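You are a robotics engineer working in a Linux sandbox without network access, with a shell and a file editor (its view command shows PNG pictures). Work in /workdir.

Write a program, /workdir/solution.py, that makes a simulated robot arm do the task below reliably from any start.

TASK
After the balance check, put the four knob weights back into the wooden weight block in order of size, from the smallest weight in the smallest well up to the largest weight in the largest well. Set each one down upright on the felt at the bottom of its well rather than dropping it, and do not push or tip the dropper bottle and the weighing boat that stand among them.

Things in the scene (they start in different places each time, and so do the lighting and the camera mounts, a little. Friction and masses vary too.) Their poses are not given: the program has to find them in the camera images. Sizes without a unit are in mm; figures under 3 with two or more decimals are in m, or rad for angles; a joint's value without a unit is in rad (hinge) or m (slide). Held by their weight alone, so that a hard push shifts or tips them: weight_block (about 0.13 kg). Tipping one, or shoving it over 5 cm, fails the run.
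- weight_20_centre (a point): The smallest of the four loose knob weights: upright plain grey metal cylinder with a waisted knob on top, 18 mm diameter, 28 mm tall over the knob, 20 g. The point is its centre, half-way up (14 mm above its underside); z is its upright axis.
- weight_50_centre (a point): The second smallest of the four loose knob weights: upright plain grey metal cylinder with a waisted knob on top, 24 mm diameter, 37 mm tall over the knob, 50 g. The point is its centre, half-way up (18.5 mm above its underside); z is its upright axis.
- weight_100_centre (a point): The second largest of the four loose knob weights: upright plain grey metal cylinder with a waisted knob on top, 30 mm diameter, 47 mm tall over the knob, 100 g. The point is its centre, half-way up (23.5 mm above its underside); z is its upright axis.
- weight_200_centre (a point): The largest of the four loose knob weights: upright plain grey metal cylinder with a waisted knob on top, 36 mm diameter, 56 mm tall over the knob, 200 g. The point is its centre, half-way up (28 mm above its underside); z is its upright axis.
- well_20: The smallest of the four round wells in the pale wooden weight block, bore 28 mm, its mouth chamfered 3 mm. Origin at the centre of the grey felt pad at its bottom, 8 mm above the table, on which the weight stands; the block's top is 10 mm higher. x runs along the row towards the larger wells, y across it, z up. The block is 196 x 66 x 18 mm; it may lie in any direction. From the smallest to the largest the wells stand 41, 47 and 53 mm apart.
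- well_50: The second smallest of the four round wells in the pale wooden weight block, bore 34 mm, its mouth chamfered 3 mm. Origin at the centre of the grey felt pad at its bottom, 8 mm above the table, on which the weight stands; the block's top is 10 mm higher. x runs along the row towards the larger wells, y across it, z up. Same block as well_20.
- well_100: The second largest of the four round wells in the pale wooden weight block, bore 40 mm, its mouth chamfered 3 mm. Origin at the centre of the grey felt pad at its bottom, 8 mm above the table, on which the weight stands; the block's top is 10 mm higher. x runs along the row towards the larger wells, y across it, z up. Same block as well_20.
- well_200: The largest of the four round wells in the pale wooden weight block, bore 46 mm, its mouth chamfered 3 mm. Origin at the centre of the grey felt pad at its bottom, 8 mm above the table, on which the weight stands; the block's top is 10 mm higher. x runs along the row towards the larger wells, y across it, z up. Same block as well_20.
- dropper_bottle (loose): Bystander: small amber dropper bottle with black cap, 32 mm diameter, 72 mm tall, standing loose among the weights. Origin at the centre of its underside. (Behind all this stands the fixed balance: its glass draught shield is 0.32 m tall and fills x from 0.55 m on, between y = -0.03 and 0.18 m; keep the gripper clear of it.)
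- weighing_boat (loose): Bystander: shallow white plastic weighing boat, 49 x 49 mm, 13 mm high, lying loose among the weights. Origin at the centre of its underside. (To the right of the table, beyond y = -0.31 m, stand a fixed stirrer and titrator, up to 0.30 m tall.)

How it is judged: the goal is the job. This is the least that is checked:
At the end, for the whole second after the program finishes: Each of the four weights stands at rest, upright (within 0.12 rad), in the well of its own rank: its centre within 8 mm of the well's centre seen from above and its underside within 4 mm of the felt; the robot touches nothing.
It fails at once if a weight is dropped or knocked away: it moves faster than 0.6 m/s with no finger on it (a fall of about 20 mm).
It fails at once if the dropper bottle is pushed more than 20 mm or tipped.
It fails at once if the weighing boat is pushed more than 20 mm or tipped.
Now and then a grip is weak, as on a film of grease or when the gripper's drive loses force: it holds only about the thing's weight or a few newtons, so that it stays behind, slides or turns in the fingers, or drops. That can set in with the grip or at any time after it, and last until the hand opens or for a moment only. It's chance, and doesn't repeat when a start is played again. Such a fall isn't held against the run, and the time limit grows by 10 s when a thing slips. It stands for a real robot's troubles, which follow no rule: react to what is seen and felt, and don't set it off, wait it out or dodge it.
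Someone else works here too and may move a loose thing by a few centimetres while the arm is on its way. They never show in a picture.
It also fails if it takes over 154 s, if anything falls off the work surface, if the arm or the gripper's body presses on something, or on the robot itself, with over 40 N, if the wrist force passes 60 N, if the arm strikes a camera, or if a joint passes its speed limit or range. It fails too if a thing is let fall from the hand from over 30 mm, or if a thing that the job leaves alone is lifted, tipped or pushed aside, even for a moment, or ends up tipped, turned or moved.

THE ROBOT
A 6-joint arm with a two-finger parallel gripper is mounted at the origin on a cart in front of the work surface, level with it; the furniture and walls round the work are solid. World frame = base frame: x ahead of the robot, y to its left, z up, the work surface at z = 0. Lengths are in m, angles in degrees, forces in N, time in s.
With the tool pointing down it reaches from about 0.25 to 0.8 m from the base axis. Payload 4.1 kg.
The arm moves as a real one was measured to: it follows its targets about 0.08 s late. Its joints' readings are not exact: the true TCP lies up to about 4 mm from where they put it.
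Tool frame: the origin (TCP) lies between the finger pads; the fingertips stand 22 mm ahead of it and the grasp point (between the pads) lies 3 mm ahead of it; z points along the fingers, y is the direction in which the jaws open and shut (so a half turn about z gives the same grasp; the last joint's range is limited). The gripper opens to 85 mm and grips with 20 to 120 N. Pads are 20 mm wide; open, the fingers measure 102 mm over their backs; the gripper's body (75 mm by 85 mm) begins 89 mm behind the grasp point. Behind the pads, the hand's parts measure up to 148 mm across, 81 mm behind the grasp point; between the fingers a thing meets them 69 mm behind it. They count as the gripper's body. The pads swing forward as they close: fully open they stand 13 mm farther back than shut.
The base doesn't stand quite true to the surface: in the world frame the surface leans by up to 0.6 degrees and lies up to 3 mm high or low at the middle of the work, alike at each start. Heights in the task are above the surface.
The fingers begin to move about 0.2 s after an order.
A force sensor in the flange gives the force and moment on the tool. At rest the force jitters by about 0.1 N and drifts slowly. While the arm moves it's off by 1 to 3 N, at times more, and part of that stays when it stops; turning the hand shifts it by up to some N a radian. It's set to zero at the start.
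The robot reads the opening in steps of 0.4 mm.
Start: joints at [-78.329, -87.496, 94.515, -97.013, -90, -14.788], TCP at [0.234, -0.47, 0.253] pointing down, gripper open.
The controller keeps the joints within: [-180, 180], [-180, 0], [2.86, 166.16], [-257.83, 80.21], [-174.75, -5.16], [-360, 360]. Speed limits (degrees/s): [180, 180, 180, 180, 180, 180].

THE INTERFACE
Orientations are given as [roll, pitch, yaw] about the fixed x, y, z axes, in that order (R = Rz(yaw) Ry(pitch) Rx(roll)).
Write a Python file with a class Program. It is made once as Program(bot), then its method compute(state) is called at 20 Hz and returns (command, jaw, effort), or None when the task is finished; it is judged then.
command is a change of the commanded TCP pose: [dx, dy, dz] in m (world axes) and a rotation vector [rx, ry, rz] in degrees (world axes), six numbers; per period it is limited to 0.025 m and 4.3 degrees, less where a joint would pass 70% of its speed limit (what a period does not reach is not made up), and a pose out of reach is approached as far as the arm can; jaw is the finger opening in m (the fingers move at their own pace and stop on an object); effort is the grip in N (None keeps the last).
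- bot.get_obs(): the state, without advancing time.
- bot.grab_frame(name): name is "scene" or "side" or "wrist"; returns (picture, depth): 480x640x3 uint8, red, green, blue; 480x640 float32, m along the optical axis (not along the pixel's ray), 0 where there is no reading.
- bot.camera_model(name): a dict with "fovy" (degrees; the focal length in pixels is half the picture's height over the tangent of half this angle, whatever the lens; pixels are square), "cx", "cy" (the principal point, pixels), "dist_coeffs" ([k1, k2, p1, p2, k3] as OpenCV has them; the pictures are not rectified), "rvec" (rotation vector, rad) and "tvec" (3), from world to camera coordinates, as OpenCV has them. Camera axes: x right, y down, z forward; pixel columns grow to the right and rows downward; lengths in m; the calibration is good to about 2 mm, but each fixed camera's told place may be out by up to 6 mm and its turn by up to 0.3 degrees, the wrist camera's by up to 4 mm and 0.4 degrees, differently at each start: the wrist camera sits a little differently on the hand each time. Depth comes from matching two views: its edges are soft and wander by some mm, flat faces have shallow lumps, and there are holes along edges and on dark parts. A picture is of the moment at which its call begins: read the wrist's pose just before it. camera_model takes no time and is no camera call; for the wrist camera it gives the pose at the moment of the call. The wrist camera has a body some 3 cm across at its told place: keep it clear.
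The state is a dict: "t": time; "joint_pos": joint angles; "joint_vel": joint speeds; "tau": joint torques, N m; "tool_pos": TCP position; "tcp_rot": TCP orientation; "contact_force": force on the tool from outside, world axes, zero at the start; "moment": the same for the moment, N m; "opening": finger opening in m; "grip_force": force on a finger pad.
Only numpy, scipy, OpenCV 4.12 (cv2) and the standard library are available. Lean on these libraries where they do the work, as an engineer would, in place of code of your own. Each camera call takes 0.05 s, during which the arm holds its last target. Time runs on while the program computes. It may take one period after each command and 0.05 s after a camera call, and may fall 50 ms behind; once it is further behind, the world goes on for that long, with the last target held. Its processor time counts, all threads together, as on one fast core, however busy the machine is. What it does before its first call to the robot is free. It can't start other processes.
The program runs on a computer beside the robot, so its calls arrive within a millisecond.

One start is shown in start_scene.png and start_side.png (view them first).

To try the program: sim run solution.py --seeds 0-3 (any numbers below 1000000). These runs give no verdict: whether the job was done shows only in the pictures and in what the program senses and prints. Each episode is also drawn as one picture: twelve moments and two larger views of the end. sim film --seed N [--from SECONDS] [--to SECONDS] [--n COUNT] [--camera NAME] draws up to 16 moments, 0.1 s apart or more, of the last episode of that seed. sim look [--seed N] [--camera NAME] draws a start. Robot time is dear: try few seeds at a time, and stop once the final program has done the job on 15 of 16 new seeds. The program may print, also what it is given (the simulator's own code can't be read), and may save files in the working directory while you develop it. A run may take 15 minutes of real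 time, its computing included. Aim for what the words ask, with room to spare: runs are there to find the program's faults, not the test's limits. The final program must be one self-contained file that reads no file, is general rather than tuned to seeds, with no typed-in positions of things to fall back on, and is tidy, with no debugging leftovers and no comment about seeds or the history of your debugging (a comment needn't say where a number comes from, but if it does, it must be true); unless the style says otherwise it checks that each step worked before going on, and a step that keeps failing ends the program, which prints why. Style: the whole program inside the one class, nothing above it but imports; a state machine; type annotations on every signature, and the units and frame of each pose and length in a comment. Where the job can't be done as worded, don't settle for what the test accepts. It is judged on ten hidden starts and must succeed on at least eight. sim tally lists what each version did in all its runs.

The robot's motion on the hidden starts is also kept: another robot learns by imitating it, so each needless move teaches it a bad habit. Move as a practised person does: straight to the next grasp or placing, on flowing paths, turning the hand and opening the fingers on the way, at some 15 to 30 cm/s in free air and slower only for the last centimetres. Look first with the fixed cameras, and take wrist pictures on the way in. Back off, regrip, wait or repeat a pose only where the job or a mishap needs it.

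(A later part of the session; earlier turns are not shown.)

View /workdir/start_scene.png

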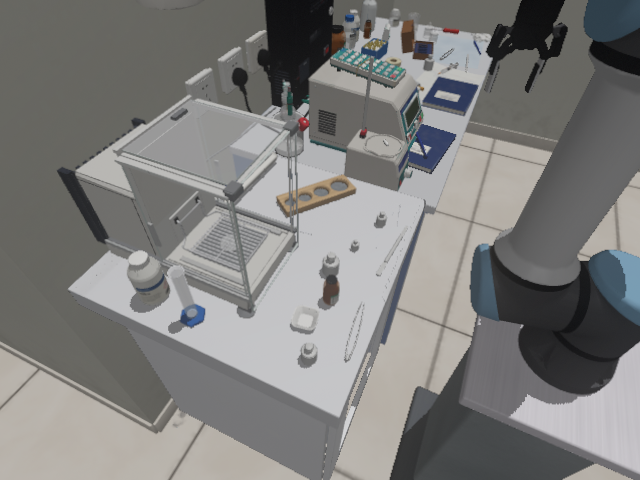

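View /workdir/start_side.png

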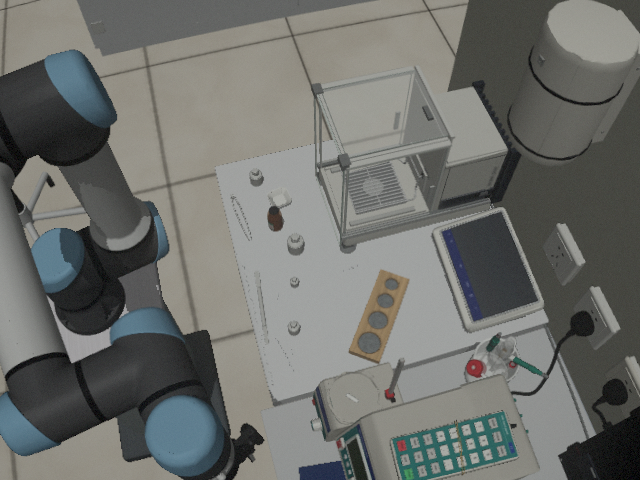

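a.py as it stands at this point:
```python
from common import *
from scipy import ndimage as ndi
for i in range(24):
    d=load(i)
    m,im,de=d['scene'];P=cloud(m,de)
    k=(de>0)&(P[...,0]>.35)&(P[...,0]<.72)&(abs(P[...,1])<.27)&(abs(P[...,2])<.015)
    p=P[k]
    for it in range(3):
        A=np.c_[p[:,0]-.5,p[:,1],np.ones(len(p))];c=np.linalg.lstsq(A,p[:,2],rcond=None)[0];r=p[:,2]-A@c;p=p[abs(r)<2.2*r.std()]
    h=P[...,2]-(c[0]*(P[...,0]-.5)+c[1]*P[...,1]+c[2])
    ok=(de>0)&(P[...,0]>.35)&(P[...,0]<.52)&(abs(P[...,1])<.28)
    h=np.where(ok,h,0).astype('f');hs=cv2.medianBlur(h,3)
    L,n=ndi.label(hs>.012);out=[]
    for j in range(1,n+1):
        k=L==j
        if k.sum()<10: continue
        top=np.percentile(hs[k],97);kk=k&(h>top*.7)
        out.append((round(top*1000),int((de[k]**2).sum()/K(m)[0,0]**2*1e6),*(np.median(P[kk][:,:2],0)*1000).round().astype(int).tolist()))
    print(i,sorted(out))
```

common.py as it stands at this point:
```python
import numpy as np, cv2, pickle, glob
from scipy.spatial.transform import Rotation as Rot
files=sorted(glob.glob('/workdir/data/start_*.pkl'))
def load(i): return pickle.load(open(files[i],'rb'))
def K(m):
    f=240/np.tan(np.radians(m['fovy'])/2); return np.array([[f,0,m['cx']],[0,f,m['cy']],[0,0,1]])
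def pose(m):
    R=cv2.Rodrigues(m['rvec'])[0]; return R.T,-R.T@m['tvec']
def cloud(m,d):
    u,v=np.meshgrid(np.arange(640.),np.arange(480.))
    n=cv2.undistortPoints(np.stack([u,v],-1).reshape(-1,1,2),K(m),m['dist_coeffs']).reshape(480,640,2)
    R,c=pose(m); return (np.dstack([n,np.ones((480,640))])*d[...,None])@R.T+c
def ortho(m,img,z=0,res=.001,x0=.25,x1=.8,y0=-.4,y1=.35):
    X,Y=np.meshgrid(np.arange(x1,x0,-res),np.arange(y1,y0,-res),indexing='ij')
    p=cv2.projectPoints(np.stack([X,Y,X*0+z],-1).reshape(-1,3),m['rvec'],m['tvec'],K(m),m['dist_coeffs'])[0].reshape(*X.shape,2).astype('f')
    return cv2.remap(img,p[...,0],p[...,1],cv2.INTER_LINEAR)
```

```bash
cd /workdir; cat > solution.py <<'E'
import itertools
from dataclasses import dataclass
from typing import Any, Callable, Optional

import cv2
import numpy as np
from scipy import ndimage
from scipy.interpolate import BSpline, interp1d
from scipy.optimize import least_squares
from scipy.spatial.transform import Rotation
from scipy.special import expit


class Program:
    """Puts four knob weights into their wells, smallest first.

    State machine (one `_state_*` method each):
        survey -> choose -> approach -> grip -> carry -> seat -> release -> choose ...
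        ... -> choose -> withdraw -> end
    A slip leads to `slipped`; a weight that is not where it should be, to `search` and `hover`.
    A toppled weight is first stood on the table and then fetched like any other.

    Units are m, rad, s and N, and poses are in the world frame, unless a comment says otherwise.
    A "height" is measured from the table, a "base" is the centre of a thing's underside.
    """

    PERIOD = 0.05                                       # s
    UP = np.array([0.0, 0.0, 1.0])                      # world frame
    HAND_DOWN = Rotation.from_euler("x", np.pi)         # tool to world, fingers down

    # The things (m), weights and wells by rank.
    RADIUS = (0.009, 0.012, 0.015, 0.018)
    TALL = (0.028, 0.037, 0.047, 0.056)
    GRAMS = (20, 50, 100, 200)
    SHOULDER, KNOB = 0.68, 0.53                         # body height / TALL, knob radius / RADIUS
    WELL_X = np.array([-0.075, -0.034, 0.013, 0.066])   # along the block, from its centre
    WELL_RADIUS = np.array([0.014, 0.017, 0.020, 0.023])
    BLOCK_HALF = np.array([0.098, 0.033])
    BLOCK_TALL, FELT = 0.018, 0.008                     # heights
    BOTTLE_RADIUS, BOTTLE_TALL = 0.016, 0.072
    BOAT_SIDE, BOAT_RADIUS, BOAT_TALL = 0.049, 0.033, 0.013

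    # Fixed furniture (m, world frame): x from, x to, y from, y to, top.
    TABLE = (0.335, 0.735, -0.30, 0.28, 0.0)
    FURNITURE = ((0.54, 1.0, -0.04, 0.19, 0.33),        # balance
                 (0.39, 0.58, -1.0, -0.305, 0.10),      # stirrer
                 (0.41, 1.0, -1.0, -0.37, 0.31))        # stirrer's rod and titrator

    # The hand (m, tool frame) and how it grips.
    TIP_Z, OPEN_TIP_Z, PAD_HALF = 0.022, 0.009, 0.011
    TIP_HEIGHT = (0.0135, 0.015, 0.017, 0.019)          # m, fingertips over each weight's base
    JAW_SPARE, JAW_RELEASE = 0.024, 0.012               # m of opening beyond the diameter
    EFFORT = 40.0                                       # N
    TOUCH, BUMP = 1.5, 7.0                              # N: set down; met something unexpected

    # Motion.
    SPEED, CREEP = 0.28, 0.008                          # m/s
    ACCELERATION = 0.8                                  # m/s^2
    TURN_RATE = 1.2                                     # rad/s
    MARGIN = 0.016                                      # m kept from everything where possible
    MAX_TRIES = 6                                       # per weight

    @dataclass
    class Weight:
        base: np.ndarray            # m, world frame
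        axis: np.ndarray            # unit vector from base to knob, world frame
        seen: float = -1.0          # s, when the wrist camera last saw it
        seated: bool = False
        tries: int = 0

    @dataclass
    class View:
        points: np.ndarray          # m, world frame, per pixel
        in_tool: np.ndarray         # m, tool frame, per pixel
        height: np.ndarray          # m over the table, per pixel
        clear: np.ndarray           # pixels showing the table or a thing on it
        wood: np.ndarray            # pixels showing the block
        plane: np.ndarray           # table z = plane . (x, y, 1), m, world frame

    @dataclass
    class Move:
        sample: Callable            # time -> TCP x, y, z (m, world), share turned, m travelled
        start: Rotation             # tool to world
        turn: np.ndarray            # rotation vector, world frame
        goal: np.ndarray            # TCP, m, world frame
        duration: float             # s
        looks: list                 # m travelled at which wrist pictures are due
        shift: np.ndarray           # m, world frame: correction of the goal applied so far
        clock: float = 0.0          # s
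        travelled: float = 0.0      # m

    def __init__(self, bot: Any) -> None:
        self.bot = bot
        self.state: Optional[Callable[[], None]] = self._state_survey
        self.entered = 0.0                  # s, when the state began
        self.obs: dict = {}
        self.history: list = []             # the latest observations, oldest first
        self.rays: dict = {}                # per camera: pixel rays at unit depth, camera frame
        self.mount_error = np.zeros(3)      # m, tool frame: true less told wrist camera place
        self.plane = np.zeros(3)            # as View.plane

        self.position = np.zeros(3)         # commanded TCP, m, world frame
        self.velocity = np.zeros(3)         # commanded, m/s, world frame
        self.rotation = self.HAND_DOWN      # commanded, tool to world
        self.jaw = 0.085                    # commanded opening, m
        self.move: Optional[Program.Move] = None
        self.aim = self.HAND_DOWN           # tool to world at the end of the move

        self.weights: list = []
        self.block = np.zeros(3)            # centre x, y (m) and heading (rad), world frame
        self.block_floor = 0.0              # world z of the table under the block, m
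        self.block_seen = -1.0              # s
        self.bottle = np.zeros(3)           # base, m, world frame
        self.boat: Optional[np.ndarray] = None      # base, m, world frame

        self.rank = 0                       # the weight being worked on
        self.unchecked: Optional[int] = None        # a weight set down but not yet looked at
        self.held_base = np.zeros(3)        # m, tool frame
        self.held_axis = -self.UP           # tool frame
        self.held_width = 0.0               # m
        self.stand: Optional[np.ndarray] = None     # m, world: where a toppled weight is stood
        self.force_zero = 0.0               # N, world z
        self.viewpoints: Optional[list] = None      # x, y (m, world) still to be searched

    def compute(self, state: dict) -> Optional[tuple]:
        self.obs = state
        self.history = self.history[-7:] + [state]
        if len(self.history) == 1:
            self.position, self.rotation = self._tool_pose(state)
        position, rotation = self.position.copy(), self.rotation
        self.state()
        if self.state == self._state_choose:
            self.state()
        if self.state is None:
            return None
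        step = self.position - position
        self.velocity = step / self.PERIOD
        turn = (self.rotation * rotation.inv()).as_rotvec(degrees=True)
        return np.r_[step, turn], self.jaw, self.EFFORT

    # ------------------------------------------------------------------ states

    def _enter(self, state: Callable[[], None]) -> None:
        self.state, self.entered = state, self.obs["t"]

    def _end(self, message: str) -> None:
        print(message)
        self.state = None

    def _report(self, event: str) -> None:
        print(f"{self.obs['t']:.1f} s: the {self.GRAMS[self.rank]} g weight {event}")

    def _recover(self, event: str) -> None:
        """Reports a mishap and starts to look for the current weight."""
        self._report(event)
        self.weights[self.rank].seated = False
        self.viewpoints = None
        self.jaw = 2 * self.RADIUS[self.rank] + self.JAW_SPARE
        self._enter(self._state_search)

    def _state_survey(self) -> None:
        """Finds everything with the fixed cameras and calibrates the wrist camera."""
        side, scene = self._view("side"), self._view("scene")
        if (self._find_block(side) or self._find_block(scene)) and self._find_things(scene):
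            self._calibrate_wrist()
            self._enter(self._state_choose)
        elif self.obs["t"] - self.entered > 3.0:
            self._end("Stopped: the fixed cameras do not show the block, bottle and four weights.")

    def _state_choose(self) -> None:
        """Sets off for the smallest weight that is not in its well, or away if there is none."""
        waiting = [rank for rank, weight in enumerate(self.weights) if not weight.seated]
        if not waiting:
            self._start(np.linspace(self.position, self.position + 0.07 * self.UP), self.rotation)
            self._enter(self._state_withdraw)
            return
        self.rank = waiting[0]
        self.weights[self.rank].tries += 1
        if self.weights[self.rank].tries > self.MAX_TRIES:
            self._end(f"Stopped: the {self.GRAMS[self.rank]} g weight is not in its well "
                      f"after {self.MAX_TRIES} tries.")
            return
        self._plan_approach()
        self._enter(self._state_approach)

    def _state_approach(self) -> None:
        """Brings the open fingers round the weight, steering by wrist pictures."""
        weight = self.weights[self.rank]
        if self._look_due():
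            self._track(self._view("wrist"))
            if not self._check_placed():
                return
            goal = weight.base - self.aim.apply(self.held_base)
            if self._plan_outdated(goal) or self.aim.apply(self.held_axis) @ weight.axis < 0.98:
                self._plan_approach()
        arrived = self._advance(weight.base - self.aim.apply(self.held_base))
        if self.unchecked is None:
            self.jaw = 2 * self.RADIUS[self.rank] + self.JAW_SPARE
        if self._bumped():
            self._recover("was not reached: the fingers met something")
        elif not self.move.looks and self.obs["t"] - weight.seen > 1.5:
            self._recover("is not where it was")
        elif arrived or self.move.duration - self.move.clock < 0.15:
            self.jaw = 0.0
            self._enter(self._state_grip)

    def _state_grip(self) -> None:
        """Closes the fingers and checks that they hold the weight's body."""
        self._advance(self.weights[self.rank].base - self.aim.apply(self.held_base))
        waited, diameter = self.obs["t"] - self.entered, 2 * self.RADIUS[self.rank]
        if waited < 0.3 or not self._jaw_still():
            return
        if abs(self.obs["opening"] - diameter) < 0.003:
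            self.held_width = self.obs["opening"]
            self._plan_carry()
            self._enter(self._state_carry)
        elif waited > 1.0:
            self._recover("was not gripped by its body")

    def _state_carry(self) -> None:
        """Carries the weight to just over its place, watching the block and the grip."""
        if self.obs["opening"] < self.held_width - 0.002:
            self._brake()
            self._enter(self._state_slipped)
            return
        if self._look_due():
            view = self._view("wrist", holding=True)
            self._track(view, holding=True)
            self._measure_hold(view)
            if self._plan_outdated(self._carry_goal(self.aim), holding=True):
                self._plan_carry()
        arrived = self._advance(self._carry_goal(self.aim))
        unseen = self.stand is None and self.obs["t"] - self.block_seen > 2.0
        if self._bumped():
            self._retry_carry("met something on the way down")
        elif unseen and not self.move.looks:
            self._find_block(self._view("side"))
            self._retry_carry("has no well in sight")
        elif arrived:
            self.force_zero = np.median([obs["contact_force"][2] for obs in self.history])
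            self._enter(self._state_seat)

    def _retry_carry(self, event: str) -> None:
        self._report(event)
        self.weights[self.rank].tries += 1
        if self.weights[self.rank].tries > self.MAX_TRIES:
            self._end(f"Stopped: the {self.GRAMS[self.rank]} g weight cannot be set down.")
            return
        self.velocity = np.zeros(3)
        self._plan_carry()
        self._enter(self._state_carry)

    def _state_seat(self) -> None:
        """Lowers the weight until the wrist feels it stand."""
        if self.obs["contact_force"][2] - self.force_zero > self.TOUCH:
            self.position[2] = self.obs["tool_pos"][2]
        elif self.position[2] > self._carry_goal(self.aim)[2] - 0.005:
            self.position[2] -= self.CREEP * self.PERIOD
            return
        self.jaw = 2 * self.RADIUS[self.rank] + self.JAW_RELEASE
        self._enter(self._state_release)

    def _state_release(self) -> None:
        """Lets go. The result is checked in a wrist picture as the hand leaves."""
        if self.obs["opening"] > self.jaw - self.JAW_RELEASE / 2:
            weight = self.weights[self.rank]
            weight.base, weight.axis = self._destination(), self.UP
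            if self.stand is None:
                weight.seated, self.unchecked = True, self.rank
            self._enter(self._state_choose)
        elif self.obs["t"] - self.entered > 3.0:
            self._end("Stopped: the fingers do not open.")

    def _state_withdraw(self) -> None:
        """Lifts the hand clear and checks the result."""
        if not self._advance(self.move.goal):
            return
        self._track(self._view("wrist"))
        if not self._check_placed():
            return
        if all(weight.seated for weight in self.weights):
            self._end("Done: each weight was seen standing in its well.")
        else:
            self._enter(self._state_choose)

    def _state_slipped(self) -> None:
        """The fingers closed further: goes on if they caught the knob, else looks for the weight."""
        self._brake()
        if self.obs["opening"] < 0.3 * self.RADIUS[self.rank]:
            self._recover("slipped out of the fingers")
        elif self._jaw_still():
            if self._measure_hold(self._view("wrist", holding=True)):
                self.held_width = self.obs["opening"]
                self._retry_carry("slid in the fingers")
            else:
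                self._recover("is no longer seen in the fingers")

    def _state_search(self) -> None:
        """Looks for the weight from where the hand is, then from the next viewpoint."""
        opening = self.obs["opening"] < self.jaw - 0.004 and self.obs["t"] - self.entered < 1.5
        if not self._brake() or opening:
            return
        weight = self.weights[self.rank]
        before, age = weight.base, self.obs["t"] - weight.seen
        if age < 0.25:
            return
        self._track(self._view("wrist"), any_posture=True)
        if weight.seen == self.obs["t"]:
            if np.linalg.norm(weight.base - before) < 0.002 or self.obs["t"] - self.entered > 5.0:
                self._enter(self._state_choose)
            return
        if self.viewpoints is None:
            self.viewpoints = self._viewpoints()
        if not self.viewpoints:
            self._end(f"Stopped: the {self.GRAMS[self.rank]} g weight cannot be found.")
            return
        goal = np.r_[self.viewpoints.pop(0), 0.16]
        aims = self._headings(self.HAND_DOWN)
        self._plan_path(goal, aims[np.argmin(self._pose_cost(goal, aims, 0.085))], 0.0, 0.085)
        self._enter(self._state_hover)

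    def _state_hover(self) -> None:
        """Goes to a viewpoint, opening the fingers wide to clear the camera's view."""
        if self.position[2] > self.BOTTLE_TALL + self.TIP_Z + self.MARGIN:
            self.jaw = 0.085
        if self._advance(self.move.goal):
            self._enter(self._state_search)

    # ------------------------------------------------------------------ checks

    def _check_placed(self) -> bool:
        """Whether the weight last set down shows in its well; starts the recovery if not."""
        rank, self.unchecked = self.unchecked, None
        if rank is None or self.weights[rank].seated and self.weights[rank].seen == self.obs["t"]:
            return True
        self.rank = rank
        self._recover("is not seen standing in its well")
        return False

    def _jaw_still(self) -> bool:
        return np.ptp([obs["opening"] for obs in self.history[-3:]]) < 0.0005

    def _bumped(self) -> bool:
        """Whether the upward force jumped while the hand was going down."""
        force = [obs["contact_force"][2] for obs in self.history]
        return self.velocity[2] < 0 and force[-1] - np.median(force) > self.BUMP

    # ------------------------------------------------------------------ pictures

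    @staticmethod
    def _tool_pose(obs: dict) -> tuple:
        """TCP position (m, world frame) and rotation (tool to world)."""
        return np.array(obs["tool_pos"]), Rotation.from_euler("xyz", obs["tcp_rot"], degrees=True)

    @staticmethod
    def _intrinsics(model: dict) -> np.ndarray:
        focal = 240 / np.tan(np.radians(model["fovy"]) / 2)     # pixels
        return np.array([[focal, 0, model["cx"]], [0, focal, model["cy"]], [0, 0, 1]])

    def _calibrate_wrist(self) -> None:
        """Finds the camera's offset on the hand by matching the open pads' outline."""
        obs, model = self.bot.get_obs(), self.bot.camera_model("wrist")
        grey = cv2.cvtColor(self.bot.grab_frame("wrist")[0], cv2.COLOR_RGB2GRAY)
        grey = cv2.GaussianBlur(np.sqrt(grey.astype(np.float32)), (0, 0), 1.0)
        position, rotation = self._tool_pose(obs)

        def pixels(in_tool: np.ndarray) -> np.ndarray:
            return cv2.projectPoints(position + rotation.apply(in_tool), model["rvec"], model["tvec"],
                                     self._intrinsics(model), model["dist_coeffs"])[0][:, 0, ::-1]

        edges = []      # a point of the outline (m) and the way out of the pad, tool frame
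        for side, s in itertools.product((-1, 1), np.linspace(0.1, 0.9, 8)):
            x, y, z = self.PAD_HALF, side * obs["opening"] / 2, self.OPEN_TIP_Z
            edges += [(x * (2 * s - 1), y, z, 0, -side, 0), (-x, y, z - 0.025 * s, 0, -side, 0),
                      (x, y + side * 0.006 * s, z, 1, 0, 0)]
        outline, outward = np.hsplit(np.array(edges), 2)
        outside, inside = pixels(outline + 0.0004 * outward), pixels(outline - 0.0004 * outward)
        slope = np.array([pixels(outline - 0.001 * axis) - pixels(outline) for axis in np.eye(3)])
        grid = np.array(list(itertools.product(np.linspace(-1, 1, 13), repeat=3)))
        for reach in (0.006, 0.0012):
            errors = self.mount_error + reach * grid
            moved = np.tensordot(errors / 0.001, slope, 1)
            light, dark = (ndimage.map_coordinates(grey, (edge + moved).T, order=1)
                           for edge in (outside, inside))
            self.mount_error = errors[np.argmax((light - dark).sum(axis=0))]

    def _view(self, camera: str, holding: bool = False) -> View:
        """Takes a picture and turns it into points over the table."""
        obs, model = self.bot.get_obs(), self.bot.camera_model(camera)
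        picture, depth = self.bot.grab_frame(camera)
        stride = 2 if camera == "wrist" else 1
        picture, depth = picture[::stride, ::stride], cv2.medianBlur(depth, 3)[::stride, ::stride]
        if camera not in self.rays:
            grid = np.dstack(np.meshgrid(np.arange(0.0, 640, stride), np.arange(0.0, 480, stride)))
            flat = cv2.undistortPoints(grid.reshape(-1, 1, 2), self._intrinsics(model),
                                       model["dist_coeffs"])
            self.rays[camera] = np.dstack([flat.reshape(grid.shape), np.ones(depth.shape)])
        position, rotation = self._tool_pose(obs)
        to_camera = cv2.Rodrigues(model["rvec"])[0]
        points = (self.rays[camera] * depth[..., None] - model["tvec"]) @ to_camera
        if camera == "wrist":
            points += rotation.apply(self.mount_error)
        in_tool = (points - position) @ rotation.as_matrix()

        over_table = (depth > 0) & self._within(points, self.TABLE)
        for box in self.FURNITURE:
            over_table &= ~self._within(points, box)
        self._fit_table(points[::3, ::3][(over_table & (abs(points[..., 2]) < 0.016))[::3, ::3]])
        height = points @ np.r_[-self.plane[:2], 1] - self.plane[2]

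        x, y, z = abs(in_tool[..., 0]), abs(in_tool[..., 1]), in_tool[..., 2]
        hand = (x < 0.016) & (abs(y - obs["opening"] / 2 - 0.006) < 0.009) & (z < self.TIP_Z + 0.003)
        if holding:
            hand |= (np.maximum(x, y) < self.RADIUS[self.rank] + 0.004) & (z < self.held_base[2])
        hidden = (depth > 0) & (hand | (height > self.BOTTLE_TALL + 0.015))
        clear = over_table & (cv2.dilate(hidden.astype(np.uint8), np.ones((5, 5))) == 0)

        colour = cv2.blur(picture, (2, 2)).astype(np.float32) + 1
        warmth = colour[..., 0] / colour[..., 2]
        table = warmth[clear & (abs(height) < 0.004)]
        wood = clear & (warmth > 1.3 * (np.median(table) if table.size else 1.0))
        wood &= abs(height - self.BLOCK_TALL) < 0.012
        height[depth == 0] = 0.0
        return self.View(points, in_tool, height, clear, wood, self.plane)

    def _fit_table(self, points: np.ndarray) -> None:
        """Fits the table's plane to points near it (m, world frame)."""
        if len(points) < 300:
            return
        design, z = np.c_[points[:, :2], np.ones(len(points))], points[:, 2]
        error = abs(z - np.median(z))
        for _ in range(4):
            keep = error <= 3 * np.median(error)
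            self.plane = np.linalg.lstsq(design[keep], z[keep], rcond=None)[0]
            error = abs(z - design @ self.plane)

    @staticmethod
    def _on_table(xy: np.ndarray, plane: np.ndarray) -> np.ndarray:
        """The point of the table at x, y (m, world frame)."""
        return np.r_[xy[:2], plane @ np.r_[xy[:2], 1]]

    @staticmethod
    def _within(points: np.ndarray, box: tuple) -> np.ndarray:
        x, y = points[..., 0], points[..., 1]
        return (x > box[0]) & (x < box[1]) & (y > box[2]) & (y < box[3])

    @staticmethod
    def _box_distance(a: np.ndarray, b: np.ndarray) -> np.ndarray:
        """Signed distance (m) from a box, given the signed distances along two of its axes."""
        return np.hypot(np.maximum(a, 0), np.maximum(b, 0)) + np.minimum(np.maximum(a, b), 0)

    # ------------------------------------------------------------------ the block

    def _block_distances(self, points: np.ndarray, block: np.ndarray) -> tuple:
        """Signed level distances (m) of world points from the block's outline and nearest bore."""
        dx, dy = points[..., 0] - block[0], points[..., 1] - block[1]
        cos, sin = np.cos(block[2]), np.sin(block[2])
        along, across = cos * dx + sin * dy, cos * dy - sin * dx
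        well = np.searchsorted((self.WELL_X + self.WELL_RADIUS + 0.005)[:3], along)
        return (self._box_distance(abs(along) - self.BLOCK_HALF[0], abs(across) - self.BLOCK_HALF[1]),
                np.hypot(along - self.WELL_X[well], across) - self.WELL_RADIUS[well])

    def _well(self, rank: int) -> np.ndarray:
        """Centre of a well's felt (m, world frame)."""
        along = np.array([np.cos(self.block[2]), np.sin(self.block[2])])
        return np.r_[self.block[:2] + self.WELL_X[rank] * along, self.block_floor + self.FELT]

    def _off_wood(self, block: np.ndarray, points: np.ndarray) -> np.ndarray:
        """How far (m) world points lie from the wood of a block at this pose."""
        outline, bore = self._block_distances(points, block)
        return np.maximum(np.maximum(outline, -bore), 0)

    def _fit_wood(self, wood: np.ndarray, guesses: list) -> np.ndarray:
        """The block pose, found from one of the guesses, that best covers wood-coloured points."""
        fits = [least_squares(self._off_wood, guess, args=(wood[::len(wood) // 400 + 1],),
                              loss="soft_l1", f_scale=0.003, x_scale=(0.01, 0.01, 0.1), max_nfev=15)
                for guess in guesses]
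        return min(fits, key=lambda fit: fit.cost).x

    def _find_block(self, view: View) -> bool:
        """Finds the block by its colour in a fixed camera's view."""
        labels, count = ndimage.label(view.wood)
        if count == 0:
            return False
        wood = view.points[labels == np.argmax(np.bincount(labels[view.wood]))]
        centre, sides, degrees = cv2.minAreaRect(wood[:, :2].astype(np.float32))
        if max(sides) < 1.5 * self.BLOCK_HALF[0]:
            return False
        heading = np.radians(degrees + 90 * (sides[0] < sides[1]))
        block = self._fit_wood(wood, [np.r_[centre, heading + flip] for flip in (0, np.pi)])
        if np.mean(self._off_wood(block, wood) > 0.005) > 0.1:
            return False
        self.block, self.block_floor = block, self._on_table(block, view.plane)[2]
        return True

    def _track_block(self, view: View) -> None:
        """Refines the block's pose by fitting its relief to a wrist view."""
        wood = view.points[view.wood & (abs(view.height - self.BLOCK_TALL) < 0.003)]
        wood = wood[(self._block_distances(wood, self.block)[0] < 0.06)
                    & (np.linalg.norm((wood - self.bottle)[:, :2], axis=1) > 0.025)]
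        if len(wood) < 500 or np.linalg.norm(np.ptp(wood[:, :2], axis=0)) < 0.09:
            return
        block = self.block
        if np.mean(self._off_wood(block, wood) > 0.003) > 0.03:
            along = np.array([np.cos(block[2]), np.sin(block[2]), 0])
            block = self._fit_wood(wood, [block + step * along for step in (0, -0.035, 0.035)])
        low = view.clear & (view.height < self.BLOCK_TALL + 0.003)
        points, height = view.points[low][::3], view.height[low][::3]
        near = self._block_distances(points, block)[0] < 0.008
        for weight, radius in zip(self.weights, self.RADIUS):
            if weight.seated:
                near &= np.hypot(*(points - weight.base)[:, :2].T) > radius + 0.01
        points, height = points[near], height[near]

        def misfit(pose: np.ndarray) -> np.ndarray:
            outline, bore = self._block_distances(points, pose)
            return (self.BLOCK_TALL * expit(-outline / 0.001) - height
                    - (self.BLOCK_TALL - self.FELT) * expit(-bore / 0.001))

        if len(points) < 200:
            return
        fit = least_squares(misfit, block, loss="soft_l1", f_scale=0.002,
                            x_scale=(0.01, 0.01, 0.1), ftol=1e-4, max_nfev=12)
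        if np.mean(abs(fit.fun)) < 0.002 and np.mean(self._off_wood(fit.x, wood) > 0.003) < 0.06:
            self.block, self.block_seen = fit.x, self.obs["t"]
            self.block_floor = self._on_table(self._well(self.rank), view.plane)[2]

    # ------------------------------------------------------------------ loose things

    def _blobs(self, view: View, floor: float, block_slack: float) -> list:
        """Points (m, world frame) of each wholly visible thing higher than `floor`.

        What lies within `block_slack` (m) of the block counts as the block.
        """
        raised = view.height > floor
        raised[raised] = ((view.height[raised] > self.BLOCK_TALL + block_slack)
                          | (self._block_distances(view.points[raised], self.block)[0]
                             > 2 * block_slack))
        cut = raised & ~view.clear
        cut[[0, -1]] = cut[:, [0, -1]] = True
        labels, _ = ndimage.label(raised)
        blobs = []
        for label, window in enumerate(ndimage.find_objects(labels), 1):
            mask = labels[window] == label
            if mask.sum() >= 12 and not cut[window][mask].any():
                blobs.append(view.points[window][mask])
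        return blobs

    def _find_things(self, view: View) -> bool:
        """Finds the weights and the bottle in a fixed camera's view and ranks them by bulk."""
        found = []
        for blob in self._blobs(view, 0.011, 0.01):
            height = blob[:, 2] - self._on_table(blob[0], view.plane)[2]
            top = np.percentile(height, 97)
            base = self._on_table(np.median(blob[height > 0.7 * top], axis=0), view.plane)
            if top > 0.0145 and np.ptp(blob[height > 0.7 * top, :2], axis=0).max() < 0.08:
                if self._furniture_gap(base) > 0.03 and base[0] < self.FURNITURE[0][0]:
                    found.append((top + np.mean(height), base))
        if len(found) < 5:
            return False
        *bases, self.bottle = [base for _, base in sorted(found, key=lambda item: item[0])[-5:]]
        self.weights = [self.Weight(base, self.UP) for base in bases]
        return True

    def _off_weight(self, points: np.ndarray, rank: int, base: np.ndarray,
                    axis: np.ndarray) -> np.ndarray:
        """Signed distance (m) of points from a weight with this base and axis (any one frame)."""
        radius, tall = self.RADIUS[rank], self.TALL[rank]
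        along = (points - base) @ axis
        out = np.linalg.norm(points - base - np.outer(along, axis), axis=1)
        half, rounding = self.SHOULDER * tall / 2, 0.1 * tall
        body = self._box_distance(out - radius, abs(along - half) - half)
        knob = self._box_distance(out - self.KNOB * radius + rounding,
                                  abs(along - tall / 2) - tall / 2 + rounding) - rounding
        return np.minimum(body, knob)

    def _fit_upright(self, blob: np.ndarray, rank: int, plane: np.ndarray) -> tuple:
        """Misfit (m) and base (m, world frame) of a blob taken as this weight standing."""
        floor = self._on_table(blob.mean(axis=0), plane)
        on_block = self._block_distances(floor, self.block)[0] < 0
        levels = floor[2] + np.array([self.FELT, self.BLOCK_TALL] if on_block else [0.0])
        bottom = np.percentile(blob[:, 2], 98) - self.TALL[rank]
        z = levels[np.argmin(abs(levels - bottom))]
        if abs(z - bottom) > 0.004:
            return np.inf, floor
        upper = blob[blob[:, 2] > z + 0.58 * self.TALL[rank]]
        hull = cv2.moments(cv2.convexHull((1000 * upper[:, :2]).astype(np.float32)))    # mm
        if abs(np.sqrt(hull["m00"] / np.pi) / 1000 - self.RADIUS[rank]) > 0.0028:
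            return np.inf, floor
        base = np.array([hull["m10"] / hull["m00"] / 1000, hull["m01"] / hull["m00"] / 1000, z])
        return np.mean(abs(self._off_weight(upper, rank, base, self.UP))), base

    def _fit_toppled(self, blob: np.ndarray, rank: int) -> tuple:
        """Misfit (m), base (m) and axis, world frame, of a blob taken as this weight in any posture."""
        radius, middle = self.RADIUS[rank], 0.4 * self.TALL[rank]
        blob = blob[blob[:, 2] > blob[:, 2].max() - 1.5 * radius]
        blob = blob[::len(blob) // 150 + 1]
        centre = blob.mean(axis=0) - 0.7 * radius * self.UP

        def pose(values: np.ndarray) -> tuple:
            lean, heading = values[3:]
            axis = np.r_[np.sin(lean) * np.cos(heading), np.sin(lean) * np.sin(heading), np.cos(lean)]
            return values[:3] - middle * axis, axis

        def misfit(values: np.ndarray) -> np.ndarray:
            return self._off_weight(blob, rank, *pose(values))

        guesses = [np.r_[centre, lean, heading] for lean in (0.5, 1.0, np.pi / 2)
                   for heading in np.arange(12) * np.pi / 6]
        guesses.sort(key=lambda guess: np.mean(abs(misfit(guess))))
        fits = [least_squares(misfit, guess, loss="soft_l1", f_scale=0.001, ftol=1e-3, max_nfev=15,
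                              x_scale=(0.01, 0.01, 0.01, 1, 1)) for guess in guesses[:6]]
        fit = min(fits, key=lambda item: item.cost)
        return np.mean(abs(fit.fun)), *pose(fit.x)

    def _track(self, view: View, holding: bool = False, any_posture: bool = False) -> None:
        """Updates everything that a wrist view shows."""
        self._track_block(view)
        self._track_boat(view)
        strays = []
        for blob in self._blobs(view, self.BOAT_TALL + 0.001, 0.004):
            centre = self._on_table(blob.mean(axis=0), view.plane)
            fits = [self._fit_upright(blob, rank, view.plane) for rank in range(4)]
            rank = int(np.argmin([misfit for misfit, _ in fits]))
            cap = blob[blob[:, 2] - centre[2] > self.BOTTLE_TALL - 0.005]
            if fits[rank][0] < 0.0013:
                if not (holding and rank == self.rank):
                    self._note_weight(rank, fits[rank][1], self.UP)
            elif len(cap) > 20 and np.linalg.norm(centre - self.bottle) < 0.08:
                self.bottle = self._on_table(cap.mean(axis=0), view.plane)
            else:
                strays.append(blob)
        weight = self.weights[self.rank]
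        if not holding and weight.seen < self.obs["t"] and (any_posture or weight.axis[2] < 1):
            fits = [self._fit_toppled(blob, self.rank) for blob in strays if self._may_be_lost(blob)]
            misfit, *pose = min(fits, key=lambda fit: fit[0], default=(np.inf,))
            if misfit < 0.0011:
                self._note_weight(self.rank, *pose)

    def _note_weight(self, rank: int, base: np.ndarray, axis: np.ndarray) -> None:
        """Records a weight's base (m) and axis, world frame, and whether it is in its well."""
        weight = self.weights[rank]
        weight.base, weight.axis, weight.seen = base, axis, self.obs["t"]
        if axis[2] > np.cos(0.12):
            weight.axis = self.UP
        if self.block_seen == self.obs["t"] or rank == self.unchecked:
            offset = base - self._well(rank)
            weight.seated = bool(weight.axis[2] == 1 and np.hypot(*offset[:2]) < 0.007
                                 and abs(offset[2]) < 0.004)

    def _track_boat(self, view: View) -> None:
        """Finds the weighing boat as a low square rim."""
        labels, _ = ndimage.label(view.clear & ~view.wood & (view.height > 0.006))
        for label in np.flatnonzero(np.bincount(labels.ravel())[1:] > 150) + 1:
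            rim = labels == label
            centre, sides, _ = cv2.minAreaRect(view.points[rim][:, :2].astype(np.float32))
            if (np.allclose(sides, self.BOAT_SIDE, atol=0.007)
                    and np.median(view.height[rim]) < self.BOAT_TALL):
                self.boat = self._on_table(np.array(centre), view.plane)

    def _may_be_lost(self, blob: np.ndarray) -> bool:
        """Whether a blob has about the current weight's size and is no other known thing."""
        others = [weight.base for weight in self.weights if weight is not self.weights[self.rank]]
        offsets = (np.array(others + [self.bottle]) - np.median(blob, axis=0))[:, :2]
        size = 2 * cv2.minEnclosingCircle(blob[:, :2].astype(np.float32))[1] / self.TALL[self.rank]
        return np.linalg.norm(offsets, axis=1).min() > 0.018 and 0.45 < size < 1.6

    def _viewpoints(self) -> list:
        """Where to look (x, y in m, world frame): at what the scene camera shows, then all over."""
        leads = [np.median(blob, axis=0)[:2] for blob in self._blobs(self._view("scene"), 0.011, 0.01)
                 if self._may_be_lost(blob)]
        here = self.position[:2].copy()
        leads.sort(key=lambda xy: np.linalg.norm(xy - here))
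        sweep = [np.array([self.TABLE[0] + 0.1, y]) for y in np.linspace(*self.TABLE[2:4], 7)[1::2]]
        spots = leads[:2] + [here, self.block[:2].copy()] + sweep
        for spot in spots:
            while self._furniture_gap(np.r_[spot, 0.2]) < 0.08:
                spot[0] -= 0.01
        return spots

    # ------------------------------------------------------------------ clearance

    def _furniture_gap(self, points: np.ndarray) -> np.ndarray:
        """Distance (m) of world points from the fixed furniture."""
        x, y, z = (points[..., axis, None] for axis in range(3))
        x0, x1, y0, y1, top = np.transpose(self.FURNITURE)
        level = self._box_distance(np.maximum(x0 - x, x - x1), np.maximum(y0 - y, y - y1))
        return self._box_distance(level, z - top).min(axis=-1)

    def _hand_spheres(self, opening: float, holding: bool) -> np.ndarray:
        """Spheres covering the hand, wrist, camera and load: x, y, z, radius (m, tool frame)."""
        spheres = [(0, 0, z, 0.045) for z in (-0.125, -0.18, -0.235, -0.29)]
        spheres.append((0.069, 0.007, -0.166, 0.028))
        for side in (-1, 1):
            pad = side * (opening / 2 + 0.004)
            spheres += [(x, pad, z, 0.005) for x in (-0.007, 0.007) for z in (0.017, 0.006, -0.006)]
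            spheres += [(0, pad, -0.022, 0.012), (0, pad, -0.038, 0.012),
                        (0, side * (0.03 + opening / 3), -0.064, 0.018),
                        (0, side * (0.036 + opening / 5), -0.09, 0.021)]
        if holding:
            radius = self.RADIUS[self.rank]
            spheres.append((*(self.held_base + 0.6 * radius * self.held_axis), 1.15 * radius))
        return np.array(spheres)

    def _gaps(self, positions: np.ndarray, rotations: Rotation, opening: float,
              holding: bool, target: bool = False) -> np.ndarray:
        """Clearance (m) of each hand sphere at each TCP pose (m, world frame; tool to world).

        The current weight counts as an obstacle only if `target` is set.
        """
        spheres = self._hand_spheres(opening, holding)
        centres = positions.reshape(-1, 1, 3) + spheres[:, :3] @ rotations.inv().as_matrix()
        posts = [(*self.bottle[:2], self.bottle[2] + self.BOTTLE_TALL, self.BOTTLE_RADIUS + 0.003)]
        if self.boat is not None:
            posts.append((*self.boat[:2], self.boat[2] + self.BOAT_TALL, self.BOAT_RADIUS))
        for rank, weight in enumerate(self.weights):
            if target or rank != self.rank:
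                middle = weight.base + weight.axis * self.TALL[rank] / 2
                posts.append((*middle[:2], weight.base[2] + self.TALL[rank], self.RADIUS[rank]))
        posts = np.array(posts)     # top's centre x, y, z and radius
        offset = centres[:, :, None] - posts[:, :3]
        loose = self._box_distance(np.hypot(offset[..., 0], offset[..., 1]) - posts[:, 3],
                                   offset[..., 2]).min(axis=-1)
        block = self._box_distance(self._block_distances(centres, self.block)[0],
                                   centres[..., 2] - self.block_floor - self.BLOCK_TALL)
        return np.minimum.reduce([loose, block, self._furniture_gap(centres)]) - spheres[:, 3]

    def _arm_gap(self, positions: np.ndarray, rotations: Rotation) -> np.ndarray:
        """Room (m) that TCP poses leave the arm's wrist: to furniture, table and its own base."""
        reach, link, offset, radius = 0.286, 0.1, 0.133, 0.06       # m, the wrist's dimensions
        pointing = rotations.apply(self.UP)
        outer = positions - reach * pointing
        distance = np.maximum(np.hypot(outer[:, 0], outer[:, 1]), offset)
        swing = np.arctan2(outer[:, 1], outer[:, 0]) - np.arcsin(offset / distance)
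        left = np.c_[-np.sin(swing), np.cos(swing), np.zeros(len(swing))]
        back = np.cross(left, pointing)
        inner = outer + link * back / np.linalg.norm(back, axis=1, keepdims=True)
        joints = np.array([inner, inner - offset * left])
        gaps = np.minimum(self._furniture_gap(joints), joints[..., 2] - self.BOTTLE_TALL) - radius
        return np.minimum(gaps.min(axis=0), distance - 0.33)

    def _pose_cost(self, positions: np.ndarray, rotations: Rotation, opening: float,
                   holding: bool = False) -> np.ndarray:
        """Rates TCP poses (m, world frame; tool to world): roomy first, then little turning."""
        crowding = np.maximum(1 - self._gaps(positions, rotations, opening, holding) / self.MARGIN, 0)
        leaning = rotations.apply(self.UP)[:, 2] > -0.99
        cramped = leaning * np.maximum(1 - self._arm_gap(positions, rotations) / self.MARGIN, 0)
        turns = (rotations * self.rotation.inv()).as_rotvec()
        wound_up = abs(np.radians(self.obs["joint_pos"][5]) - turns[:, 2]) > 5.0
        camera_outward = np.maximum(rotations.apply([1, 0, 0])[:, 0], 0)
        return (4 * (crowding ** 2).sum(axis=1) + 4 * cramped ** 2 + 100 * wound_up
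                + np.linalg.norm(turns, axis=1) + 3 * camera_outward)

    # ------------------------------------------------------------------ planning

    def _headings(self, rotation: Rotation) -> Rotation:
        """A hand rotation turned to headings all round the vertical, the present one first."""
        x_now, x_new = self.rotation.apply([1, 0, 0]), rotation.apply([1, 0, 0])
        first = np.arctan2(x_now[1], x_now[0]) - np.arctan2(x_new[1], x_new[0])
        return Rotation.from_euler("z", (first + np.arange(36) * np.pi / 18)[:, None]) * rotation

    def _grasps(self) -> tuple:
        """Possible grasps of the current weight: TCP positions (m, world), rotations, extra costs."""
        weight, tall = self.weights[self.rank], self.TALL[self.rank]
        if weight.axis[2] == 1:
            rotations = self._headings(self.HAND_DOWN)
            position = weight.base + (self.TIP_HEIGHT[self.rank] + self.TIP_Z) * self.UP
            return np.tile(position, (len(rotations), 1)), rotations, 0.0
        # The hand leans towards the knob, so that it leans back once the weight is upright.
        tilt = np.arccos(weight.axis[2])
        hinge = np.cross(self.UP, weight.axis) / np.sin(tilt)
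        along = max(0.4 * tall, self.TIP_HEIGHT[0])
        centre = weight.base + along * weight.axis
        headroom = centre[2] - self._on_table(centre, self.plane)[2]
        leans = [tilt] if tilt < 0.7 else tilt / 2 + np.linspace(-0.3, 0.3, 7)
        positions, frames, costs = [], [], []
        for lean, side in itertools.product(leans, (-1, 1)):
            pointing = -Rotation.from_rotvec(lean * hinge).apply(self.UP)
            depth = min((room - 0.0025 - self.PAD_HALF * np.sin(angle)) / np.cos(angle)
                        for room, angle in ((headroom, lean), (along, tilt - lean)))
            depth = min(depth, 0.0 if lean == tilt else 0.005)      # fingertips past the axis
            positions.append(centre + (depth - self.TIP_Z) * pointing)
            frames.append(np.c_[np.cross(side * hinge, pointing), side * hinge, pointing])
            costs.append(3 * abs(lean - tilt / 2))
        return np.array(positions), Rotation.from_matrix(frames), np.array(costs)

    def _plan_approach(self) -> None:
        weight, opening = self.weights[self.rank], 2 * self.RADIUS[self.rank] + self.JAW_SPARE
        positions, rotations, costs = self._grasps()
        best = np.argmin(costs + self._pose_cost(positions, rotations, opening))
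        goal, aim = positions[best], rotations[best]
        self.held_base, self.held_axis = aim.inv().apply([weight.base - goal, weight.axis])
        self.stand = None
        descent = self.TALL[self.rank] - self.TIP_HEIGHT[self.rank] + 0.01
        self._plan_path(goal, aim, descent, opening, looks=(0.08, 0.035, 0.004))

    def _destination(self) -> np.ndarray:
        """Where the held weight's base is to go (m, world frame)."""
        return self._well(self.rank) if self.stand is None else self.stand

    def _carry_goal(self, aim: Rotation) -> np.ndarray:
        """TCP position (m, world frame) that holds the weight 1.5 mm over its destination."""
        return self._destination() + 0.0015 * self.UP - aim.apply(self.held_base)

    def _plan_carry(self) -> None:
        opening = 2 * self.RADIUS[self.rank] + self.JAW_RELEASE
        lean = np.arctan2(self.held_axis[0], -self.held_axis[2])
        aims = self._headings(self.HAND_DOWN * Rotation.from_euler("y", lean))
        if abs(lean) > 0.1 and self.stand is None:
            self.stand = self._free_spot(aims, opening)
        goals = self._carry_goal(aims)
        best = np.argmin(self._pose_cost(goals, aims, opening, holding=True))
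        self._plan_path(goals[best], aims[best], 0.025, opening, True, looks=(0.09, 0.03, 0.0))

    def _free_spot(self, aims: Rotation, opening: float) -> np.ndarray:
        """A roomy place on the table nearby (m, world frame) to stand the held weight on."""
        x0, x1, y0, y1, _ = self.TABLE
        spots = [self._on_table(np.array(xy), self.plane) for xy in itertools.product(
            np.arange(x0 + 0.07, x1 - 0.05, 0.03), np.arange(y0 + 0.06, y1 - 0.04, 0.03))]
        spots = [spot for spot in spots if self._furniture_gap(spot) > 0.07
                 and self._block_distances(spot, self.block)[0] > 0.035]
        offsets = aims[::3].apply(self.held_base)
        return min(spots, key=lambda spot: 8 * np.linalg.norm(spot - self.position)
                   + self._pose_cost(spot - offsets, aims[::3], opening, holding=True).min())

    def _plan_outdated(self, goal: np.ndarray, holding: bool = False) -> bool:
        """Whether the goal (TCP, m, world frame) has jumped, or something now stands in its way."""
        if np.linalg.norm(goal - self.move.goal - self.move.shift) > 0.015:
            return True
        if self.aim.apply(self.UP)[2] > -0.99:
            return False
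        opening = 2 * self.RADIUS[self.rank] + (self.JAW_RELEASE if holding else self.JAW_SPARE)
        now = self._gaps(goal, self.aim, opening, False).min()
        best = self._gaps(goal, self._headings(self.aim), opening, False).min(axis=1).max()
        return now < 0.003 and best > now + 0.006

    def _plan_path(self, goal: np.ndarray, aim: Rotation, descent: float, opening: float,
                   holding: bool = False, looks: tuple = ()) -> None:
        """Starts the shortest clear arc to a TCP pose (m, world frame; tool to world).

        The hand leaves straight until it is free and comes in straight over the last `descent` m.
        Pictures are due `looks` m before that last stretch, and at the end of the first one.
        """
        start = self.position
        out = self.UP if holding else -self.rotation.apply(self.UP)
        back = self.UP if holding else -aim.apply(self.UP)
        rises = np.arange(0, 0.062, 0.004)
        free = self._gaps(start + np.outer(rises, out), self.rotation, self.obs["opening"],
                          holding, not holding).min(axis=1) > 0.008
        lowest = (start + self.rotation.apply(self.held_base if holding else self.TIP_Z * self.UP))[2]
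        free &= lowest + rises * out[2] > self._on_table(start, self.plane)[2] + 0.012
        moving = np.linalg.norm(self.velocity) > 0.03
        rise = 0.0 if moving else rises[np.argmax(free) if free.any() else -1]
        first, last = start + rise * out, goal + descent * back
        span = np.linalg.norm(last - first)
        arch = min(0.03, 0.4 * span)

        basis = BSpline.design_matrix(np.linspace(0, 1, 81), [0] * 4 + [0.5] + [1] * 4, 3).toarray()
        arcs = []
        for lift, drop, bulge in itertools.product((0, 0.03, 0.06, 0.1), (0, 0.03, 0.06, 0.1),
                                                   (0, 0.04, 0.08, 0.13)):
            leave = first + (lift + arch * (rise > 0)) * self.UP
            enter = last + (drop + arch) * back
            middle = (leave + enter) / 2 - [bulge, 0, 0]
            if moving:
                leave = first + 0.12 * self.velocity
            arcs.append(basis @ np.array([first, leave, middle, enter, last]))
        arcs.sort(key=lambda arc: self._distances(arc)[-1])

        turn = (aim * self.rotation.inv()).as_rotvec()
        best, best_slack = arcs[0], -np.inf
        for arc in arcs:
            run = self._distances(arc)[::4, None]
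            rotations = Rotation.from_rotvec(self._ease(run / run[-1]) * turn) * self.rotation
            gaps = self._gaps(arc[::4], rotations, opening, holding, not holding)
            wanted = np.minimum(gaps[0] + 0.15 * run, gaps[-1] + 0.15 * (run[-1] - run)) - 0.003
            slack = np.min(gaps - np.minimum(wanted, self.MARGIN))
            if slack > best_slack + 0.001 or slack >= 0:
                best, best_slack = arc, slack
            if slack >= 0:
                break
        arc_end = rise + self._distances(best)[-1]
        due = [arc_end - look for look in looks if arc_end - look > rise + 0.01]
        if rise > 0 or not due:
            due.insert(0, rise + 0.005)
        self._start(np.vstack([np.linspace(start, first, 15), best, np.linspace(last, goal, 25)]),
                    aim, due, (rise, arc_end))

    @staticmethod
    def _distances(path: np.ndarray) -> np.ndarray:
        """Distance (m) along a path up to each of its points."""
        return np.r_[0, np.cumsum(np.linalg.norm(np.diff(path, axis=0), axis=1))]

    @staticmethod
    def _ease(share: np.ndarray) -> np.ndarray:
        return share * share * (3 - 2 * share)

    # ------------------------------------------------------------------ motion

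    def _start(self, path: np.ndarray, aim: Rotation, looks: Optional[list] = None,
               turning: tuple = (0.0, 1.0)) -> None:
        """Times a TCP path (m, world frame); the hand turns to `aim` between `turning` m along it."""
        path = path[np.r_[True, np.diff(self._distances(path)) > 1e-6]]
        run = self._distances(path)
        turn = (aim * self.rotation.inv()).as_rotvec()
        turned = self._ease(np.interp(run, turning, (0, 1)))
        bend = np.linalg.norm(np.gradient(np.gradient(path, run, axis=0), run, axis=0), axis=1)
        limit = np.minimum.reduce([
            np.minimum(self.SPEED, 0.025 + 2.5 * (run[-1] - run)),
            np.sqrt(1.5 * self.ACCELERATION / (bend + 1e-6)),
            self.TURN_RATE / (np.linalg.norm(turn) * abs(np.gradient(turned, run)) + 1e-6)])
        limit[0], limit[-1] = np.linalg.norm(self.velocity), 0.0
        speed = np.sqrt(np.min(limit ** 2 + 2 * self.ACCELERATION * abs(run - run[:, None]), axis=1))
        times = np.r_[0, np.cumsum(2 * np.diff(run) / (speed[1:] + speed[:-1]))]
        self.aim = aim
        self.move = self.Move(interp1d(times, np.c_[path, turned, run], axis=0), self.rotation,
                              turn, path[-1], times[-1], looks or [], np.zeros(3))

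    def _advance(self, goal: np.ndarray) -> bool:
        """One period along the move, bent towards the goal (TCP, m, world frame); True at its end."""
        move = self.move
        move.clock = min(move.clock + self.PERIOD, move.duration)
        *position, turned, move.travelled = move.sample(move.clock)
        move.shift += np.clip(0.4 * (goal - move.goal - move.shift), -0.003, 0.003)
        self.position = np.array(position) + move.shift
        self.rotation = Rotation.from_rotvec(turned * move.turn) * move.start
        return move.clock == move.duration

    def _look_due(self) -> bool:
        """Whether the move has reached the place for its next wrist picture."""
        due = bool(self.move.looks) and self.move.travelled >= self.move.looks[0]
        if due:
            self.move.looks.pop(0)
        return due

    def _brake(self) -> bool:
        """Slows the hand for one period; True once it stands."""
        speed = np.linalg.norm(self.velocity)
        slower = speed - 2 * self.ACCELERATION * self.PERIOD
        if slower > 0:
            self.position = self.position + self.velocity * slower / speed * self.PERIOD
        return speed == 0
E
cat > devtail.py <<'E'

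import pickle, time, os
Base=Program
class Program(Base):
    def __init__(s,bot):
        super().__init__(bot); s.L=[];s.F=[];s.T=[];s.id=None
        class B:
            def __getattr__(_,n): return getattr(bot,n)
            def grab_frame(_,n):
                o,m=bot.get_obs(),bot.camera_model(n);r=bot.grab_frame(n);s.F.append((n,s.state.__name__,s.rank,o,m,r));return r
        s.bot=B()
    def p(s,*a): s.T.append('%.2f '%s.obs['t']+' '.join(str((x*1000).round(1)) if isinstance(x,np.ndarray) else str(x) for x in a))
    def _track(s,v,**k):
        super()._track(v,**k);w=s.weights[s.rank];t=s.obs['t']
        s.p('  look',s.obs['tool_pos'],'seen',[i for i in range(4) if s.weights[i].seen==t],'w',w.base,w.axis if w.axis[2]<1 else '','blk',s.block_seen==t,s._well(s.rank),'boat',s.boat is not None)
        if s.unchecked is not None: s.p('PLACED',s.unchecked,s.weights[s.unchecked].base-s._well(s.unchecked))
    def _measure_hold(s,v):
        r=super()._measure_hold(v);k=s._knob_in_hand(v);s.p('  hold',r,s.held_base,'knob',k,'exp',s.held_base+s.held_axis*s.TALL[s.rank]);return r
    def _start(s,path,aim,*a):
        super()._start(path,aim,*a);s.p(' plan',path[-1],'zmax %.3f len %.3f T %.2f'%(path[:,2].max(),s._distances(path)[-1],s.move.duration),aim.as_euler('xyz',degrees=True).round().tolist())
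    def hook(s): pass
    def compute(s,st):
        np.set_printoptions(suppress=True)
        a=s.state;t=time.process_time()
        try: r=super().compute(st)
        except Exception:
            import traceback;print(traceback.format_exc());r=None
        dt=time.process_time()-t
        if s.id is None: s.id='%06d'%(abs(s.F[0][4]['tvec'][0])*1e9%1e6);print('id',s.id);s.p('mount',s.mount_error)
        s.L.append((a.__name__,st,s.position.copy(),dt))
        if s.state!=a:
            s.p(s.state and s.state.__name__,s.rank,st['tool_pos'],'open %.1f gf %.1f fz %.1f'%(st['opening']*1e3,st['grip_force'],st['contact_force'][2]-s.force_zero),'SEATDZ %.1f'%(1e3*(st['tool_pos'][2]-s._carry_goal(s.aim)[2])+1.5) if a==s._state_seat else '')
            open('/workdir/data/log_%s.txt'%s.id,'w').write('\n'.join(s.T)+'\n')
        if r is None: pickle.dump((s.L,s.F),open('/workdir/data/run_%s.pkl'%s.id,'wb'))
        return r
E
python3 - <<'E'
s=open('/workdir/solution.py').read()
new='''    def _knob_in_hand(self, view: View) -> Optional[np.ndarray]:
        """The top of the knob between the fingers (m, tool frame), if it shows."""
        radius = self.RADIUS[self.rank]
        x, y, z = np.moveaxis(view.in_tool, -1, 0)
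        points = view.in_tool[(abs(x) < 1.5 * radius) & (abs(y) < 0.25 * radius)
                              & (z > -0.03) & (z < self.TIP_Z + 0.005)]
        if len(points) < 12:
            return None
        top = np.percentile(points[:, 2], 5)
        return np.array([np.mean(points[points[:, 2] < top + 0.1 * self.TALL[self.rank], 0]), 0, top])

    def _measure_hold(self, view: View) -> bool:
        """Follows the weight if it has slid or turned in the fingers; False if it does not show."""
        knob, tall = self._knob_in_hand(view), self.TALL[self.rank]
        if knob is None or self.stand is not None:
            return knob is not None
        if knob[2] + tall - self.held_base[2] > 0.002:
            self.held_base[2] = knob[2] + tall
        return True

    def _may_be_lost('''
open('/workdir/solution.py','w').write(s.replace('    def _may_be_lost(',new))
E
cat > off.py <<'E'
from common import *
from solution import Program
import time
np.set_printoptions(suppress=True,precision=1,linewidth=200)
M=[]
for i in range(len(files)):
    d=load(i)
    class B:
        def get_obs(s): return d['state']
        def camera_model(s,n): return d[n][0]
        def grab_frame(s,n): return d[n][1:]
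    p=Program(B());t=time.process_time();p.compute(d['state']);t=time.process_time()-t
    M.append(p.mount_error*1e3)
    print(i,'%.2f'%t,M[-1],p.block*[1e3,1e3,57.3],[(w.base[:2]*1e3).round().astype(int).tolist() for w in p.weights],p.bottle[:2]*1e3)
print(np.mean(M,0),np.std(M,0))
E
OMP_NUM_THREADS=1 python3 off.py
```

```text
0 0.30 [ 3.8 -0.4  1.6] [ 586.5 -207.8  276.6] [[454, 156], [413, 226], [420, -74], [433, 65]] [462.1   8.9]
1 0.29 [1.8 3.4 0.8] [ 587.1 -200.6  251.4] [[440, -73], [413, 217], [414, -167], [432, 81]] [462.8   8.2]
2 0.30 [ 2.2  0.  -0.2] [ 581.3 -203.5  302.8] [[430, 77], [453, 155], [415, 228], [401, -160]] [427.8 -57. ]
3 0.29 [-0.2  0.6  2.8] [ 573.  -210.9  119.8] [[408, 215], [463, 7], [416, -168], [432, 76]] [460.4 143.5]
4 0.28 [-1.6 -0.6 -0.2] [ 596.2 -199.2   13.1] [[456, 155], [470, 4], [409, 213], [415, -164]] [434.9  86.9]
5 0.29 [-1.2  0.6 -1.2] [ 600.8 -206.1  299.4] [[433, 76], [436, -64], [471, 12], [461, 149]] [ 405.2 -170.4]
6 0.31 [-0.2 -0.6  4.8] [ 590.5 -208.7   44.3] [[425, 221], [430, 84], [440, -73], [458, -1]] [ 412.1 -167.8]
7 0.30 [-0.2  1.6  2.8] [ 587.5 -196.2  350.9] [[469, 6], [392, -171], [426, 72], [426, -74]] [406.8 230.1]
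8 0.27 [0.4 2.  0.8] [ 578.8 -204.3  194.3] [[400, -179], [422, 217], [433, 69], [455, 151]] [461.4   9.6]
9 0.29 [-0.6 -1.   1.2] [ 596.7 -203.3  190.3] [[457, 8], [425, 83], [447, 150], [414, 231]] [ 407.2 -155.2]
10 0.29 [ 1.8  3.2 -1.6] [ 601.6 -204.   323.6] [[428, -58], [403, -173], [457, 162], [412, 216]] [456.3  15.5]
11 0.28 [ 2.8 -0.8 -1.2] [ 573.2 -204.9  280.7] [[463, 1], [431, 67], [438, -74], [398, -169]] [459.2 152.1]
12 0.26 [-1.8  1.   3.2] [ 571.2 -194.9  334.9] [[464, 10], [426, 68], [410, 215], [435, -57]] [460.1 157.9]
13 0.28 [-0.2 -1.4  2.8] [ 594.5 -200.2    4.8] [[461, 156], [424, 69], [402, 228], [427, -64]] [ 403.3 -158.7]
14 0.29 [ 1.2 -0.2  0.8] [ 599.1 -209.9  219.9] [[415, 224], [436, 84], [433, -52], [455, 157]] [ 407.7 -170.2]
15 0.29 [1.  4.2 3.6] [ 589.1 -200.6  286.3] [[415, 209], [427, -61], [453, 156], [459, -4]] [430.   84.7]
16 0.25 [3.8 1.  2.8] [ 592.3 -211.2   35.3] [[440, -78], [469, -4], [418, 208], [430, 79]] [454.3 159.9]
17 0.26 [-1.   1.   3.2] [ 595.5 -218.1   42.4] [[471, 6], [418, -165], [467, 139], [413, 218]] [428.3  87.6]
18 0.32 [1.8 0.2 3. ] [ 578.4 -198.7  300.4] [[459, 136], [469, 0], [429, -70], [410, -184]] [420.1 220.2]
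19 0.24 [0.4 2.8 0.2] [ 584.9 -197.3  291.6] [[424, -73], [428, 76], [407, 223], [406, -170]] [450.3 160.2]
20 0.27 [-0.2  0.6  1.8] [ 579.7 -212.4   98.6] [[434, -73], [459, 142], [404, -174], [427, 59]] [409.7 209. ]
21 0.26 [-1.2  0.4  1.2] [ 589.3 -206.4  302.2] [[416, 225], [443, 63], [435, -66], [468, 150]] [458.6  -1.1]
22 0.26 [ 0.8  0.  -0.8] [ 577.4 -210.9  144.9] [[454, -7], [421, -70], [406, 230], [426, 76]] [ 399.6 -164.5]
23 0.26 [0.6 0.2 3. ] [ 590.1 -203.5  311.3] [[422, 72], [462, 7], [424, -63], [411, 226]] [455.9 152.8]
[0.6 0.7 1.5] [1.5 1.4 1.7]
```

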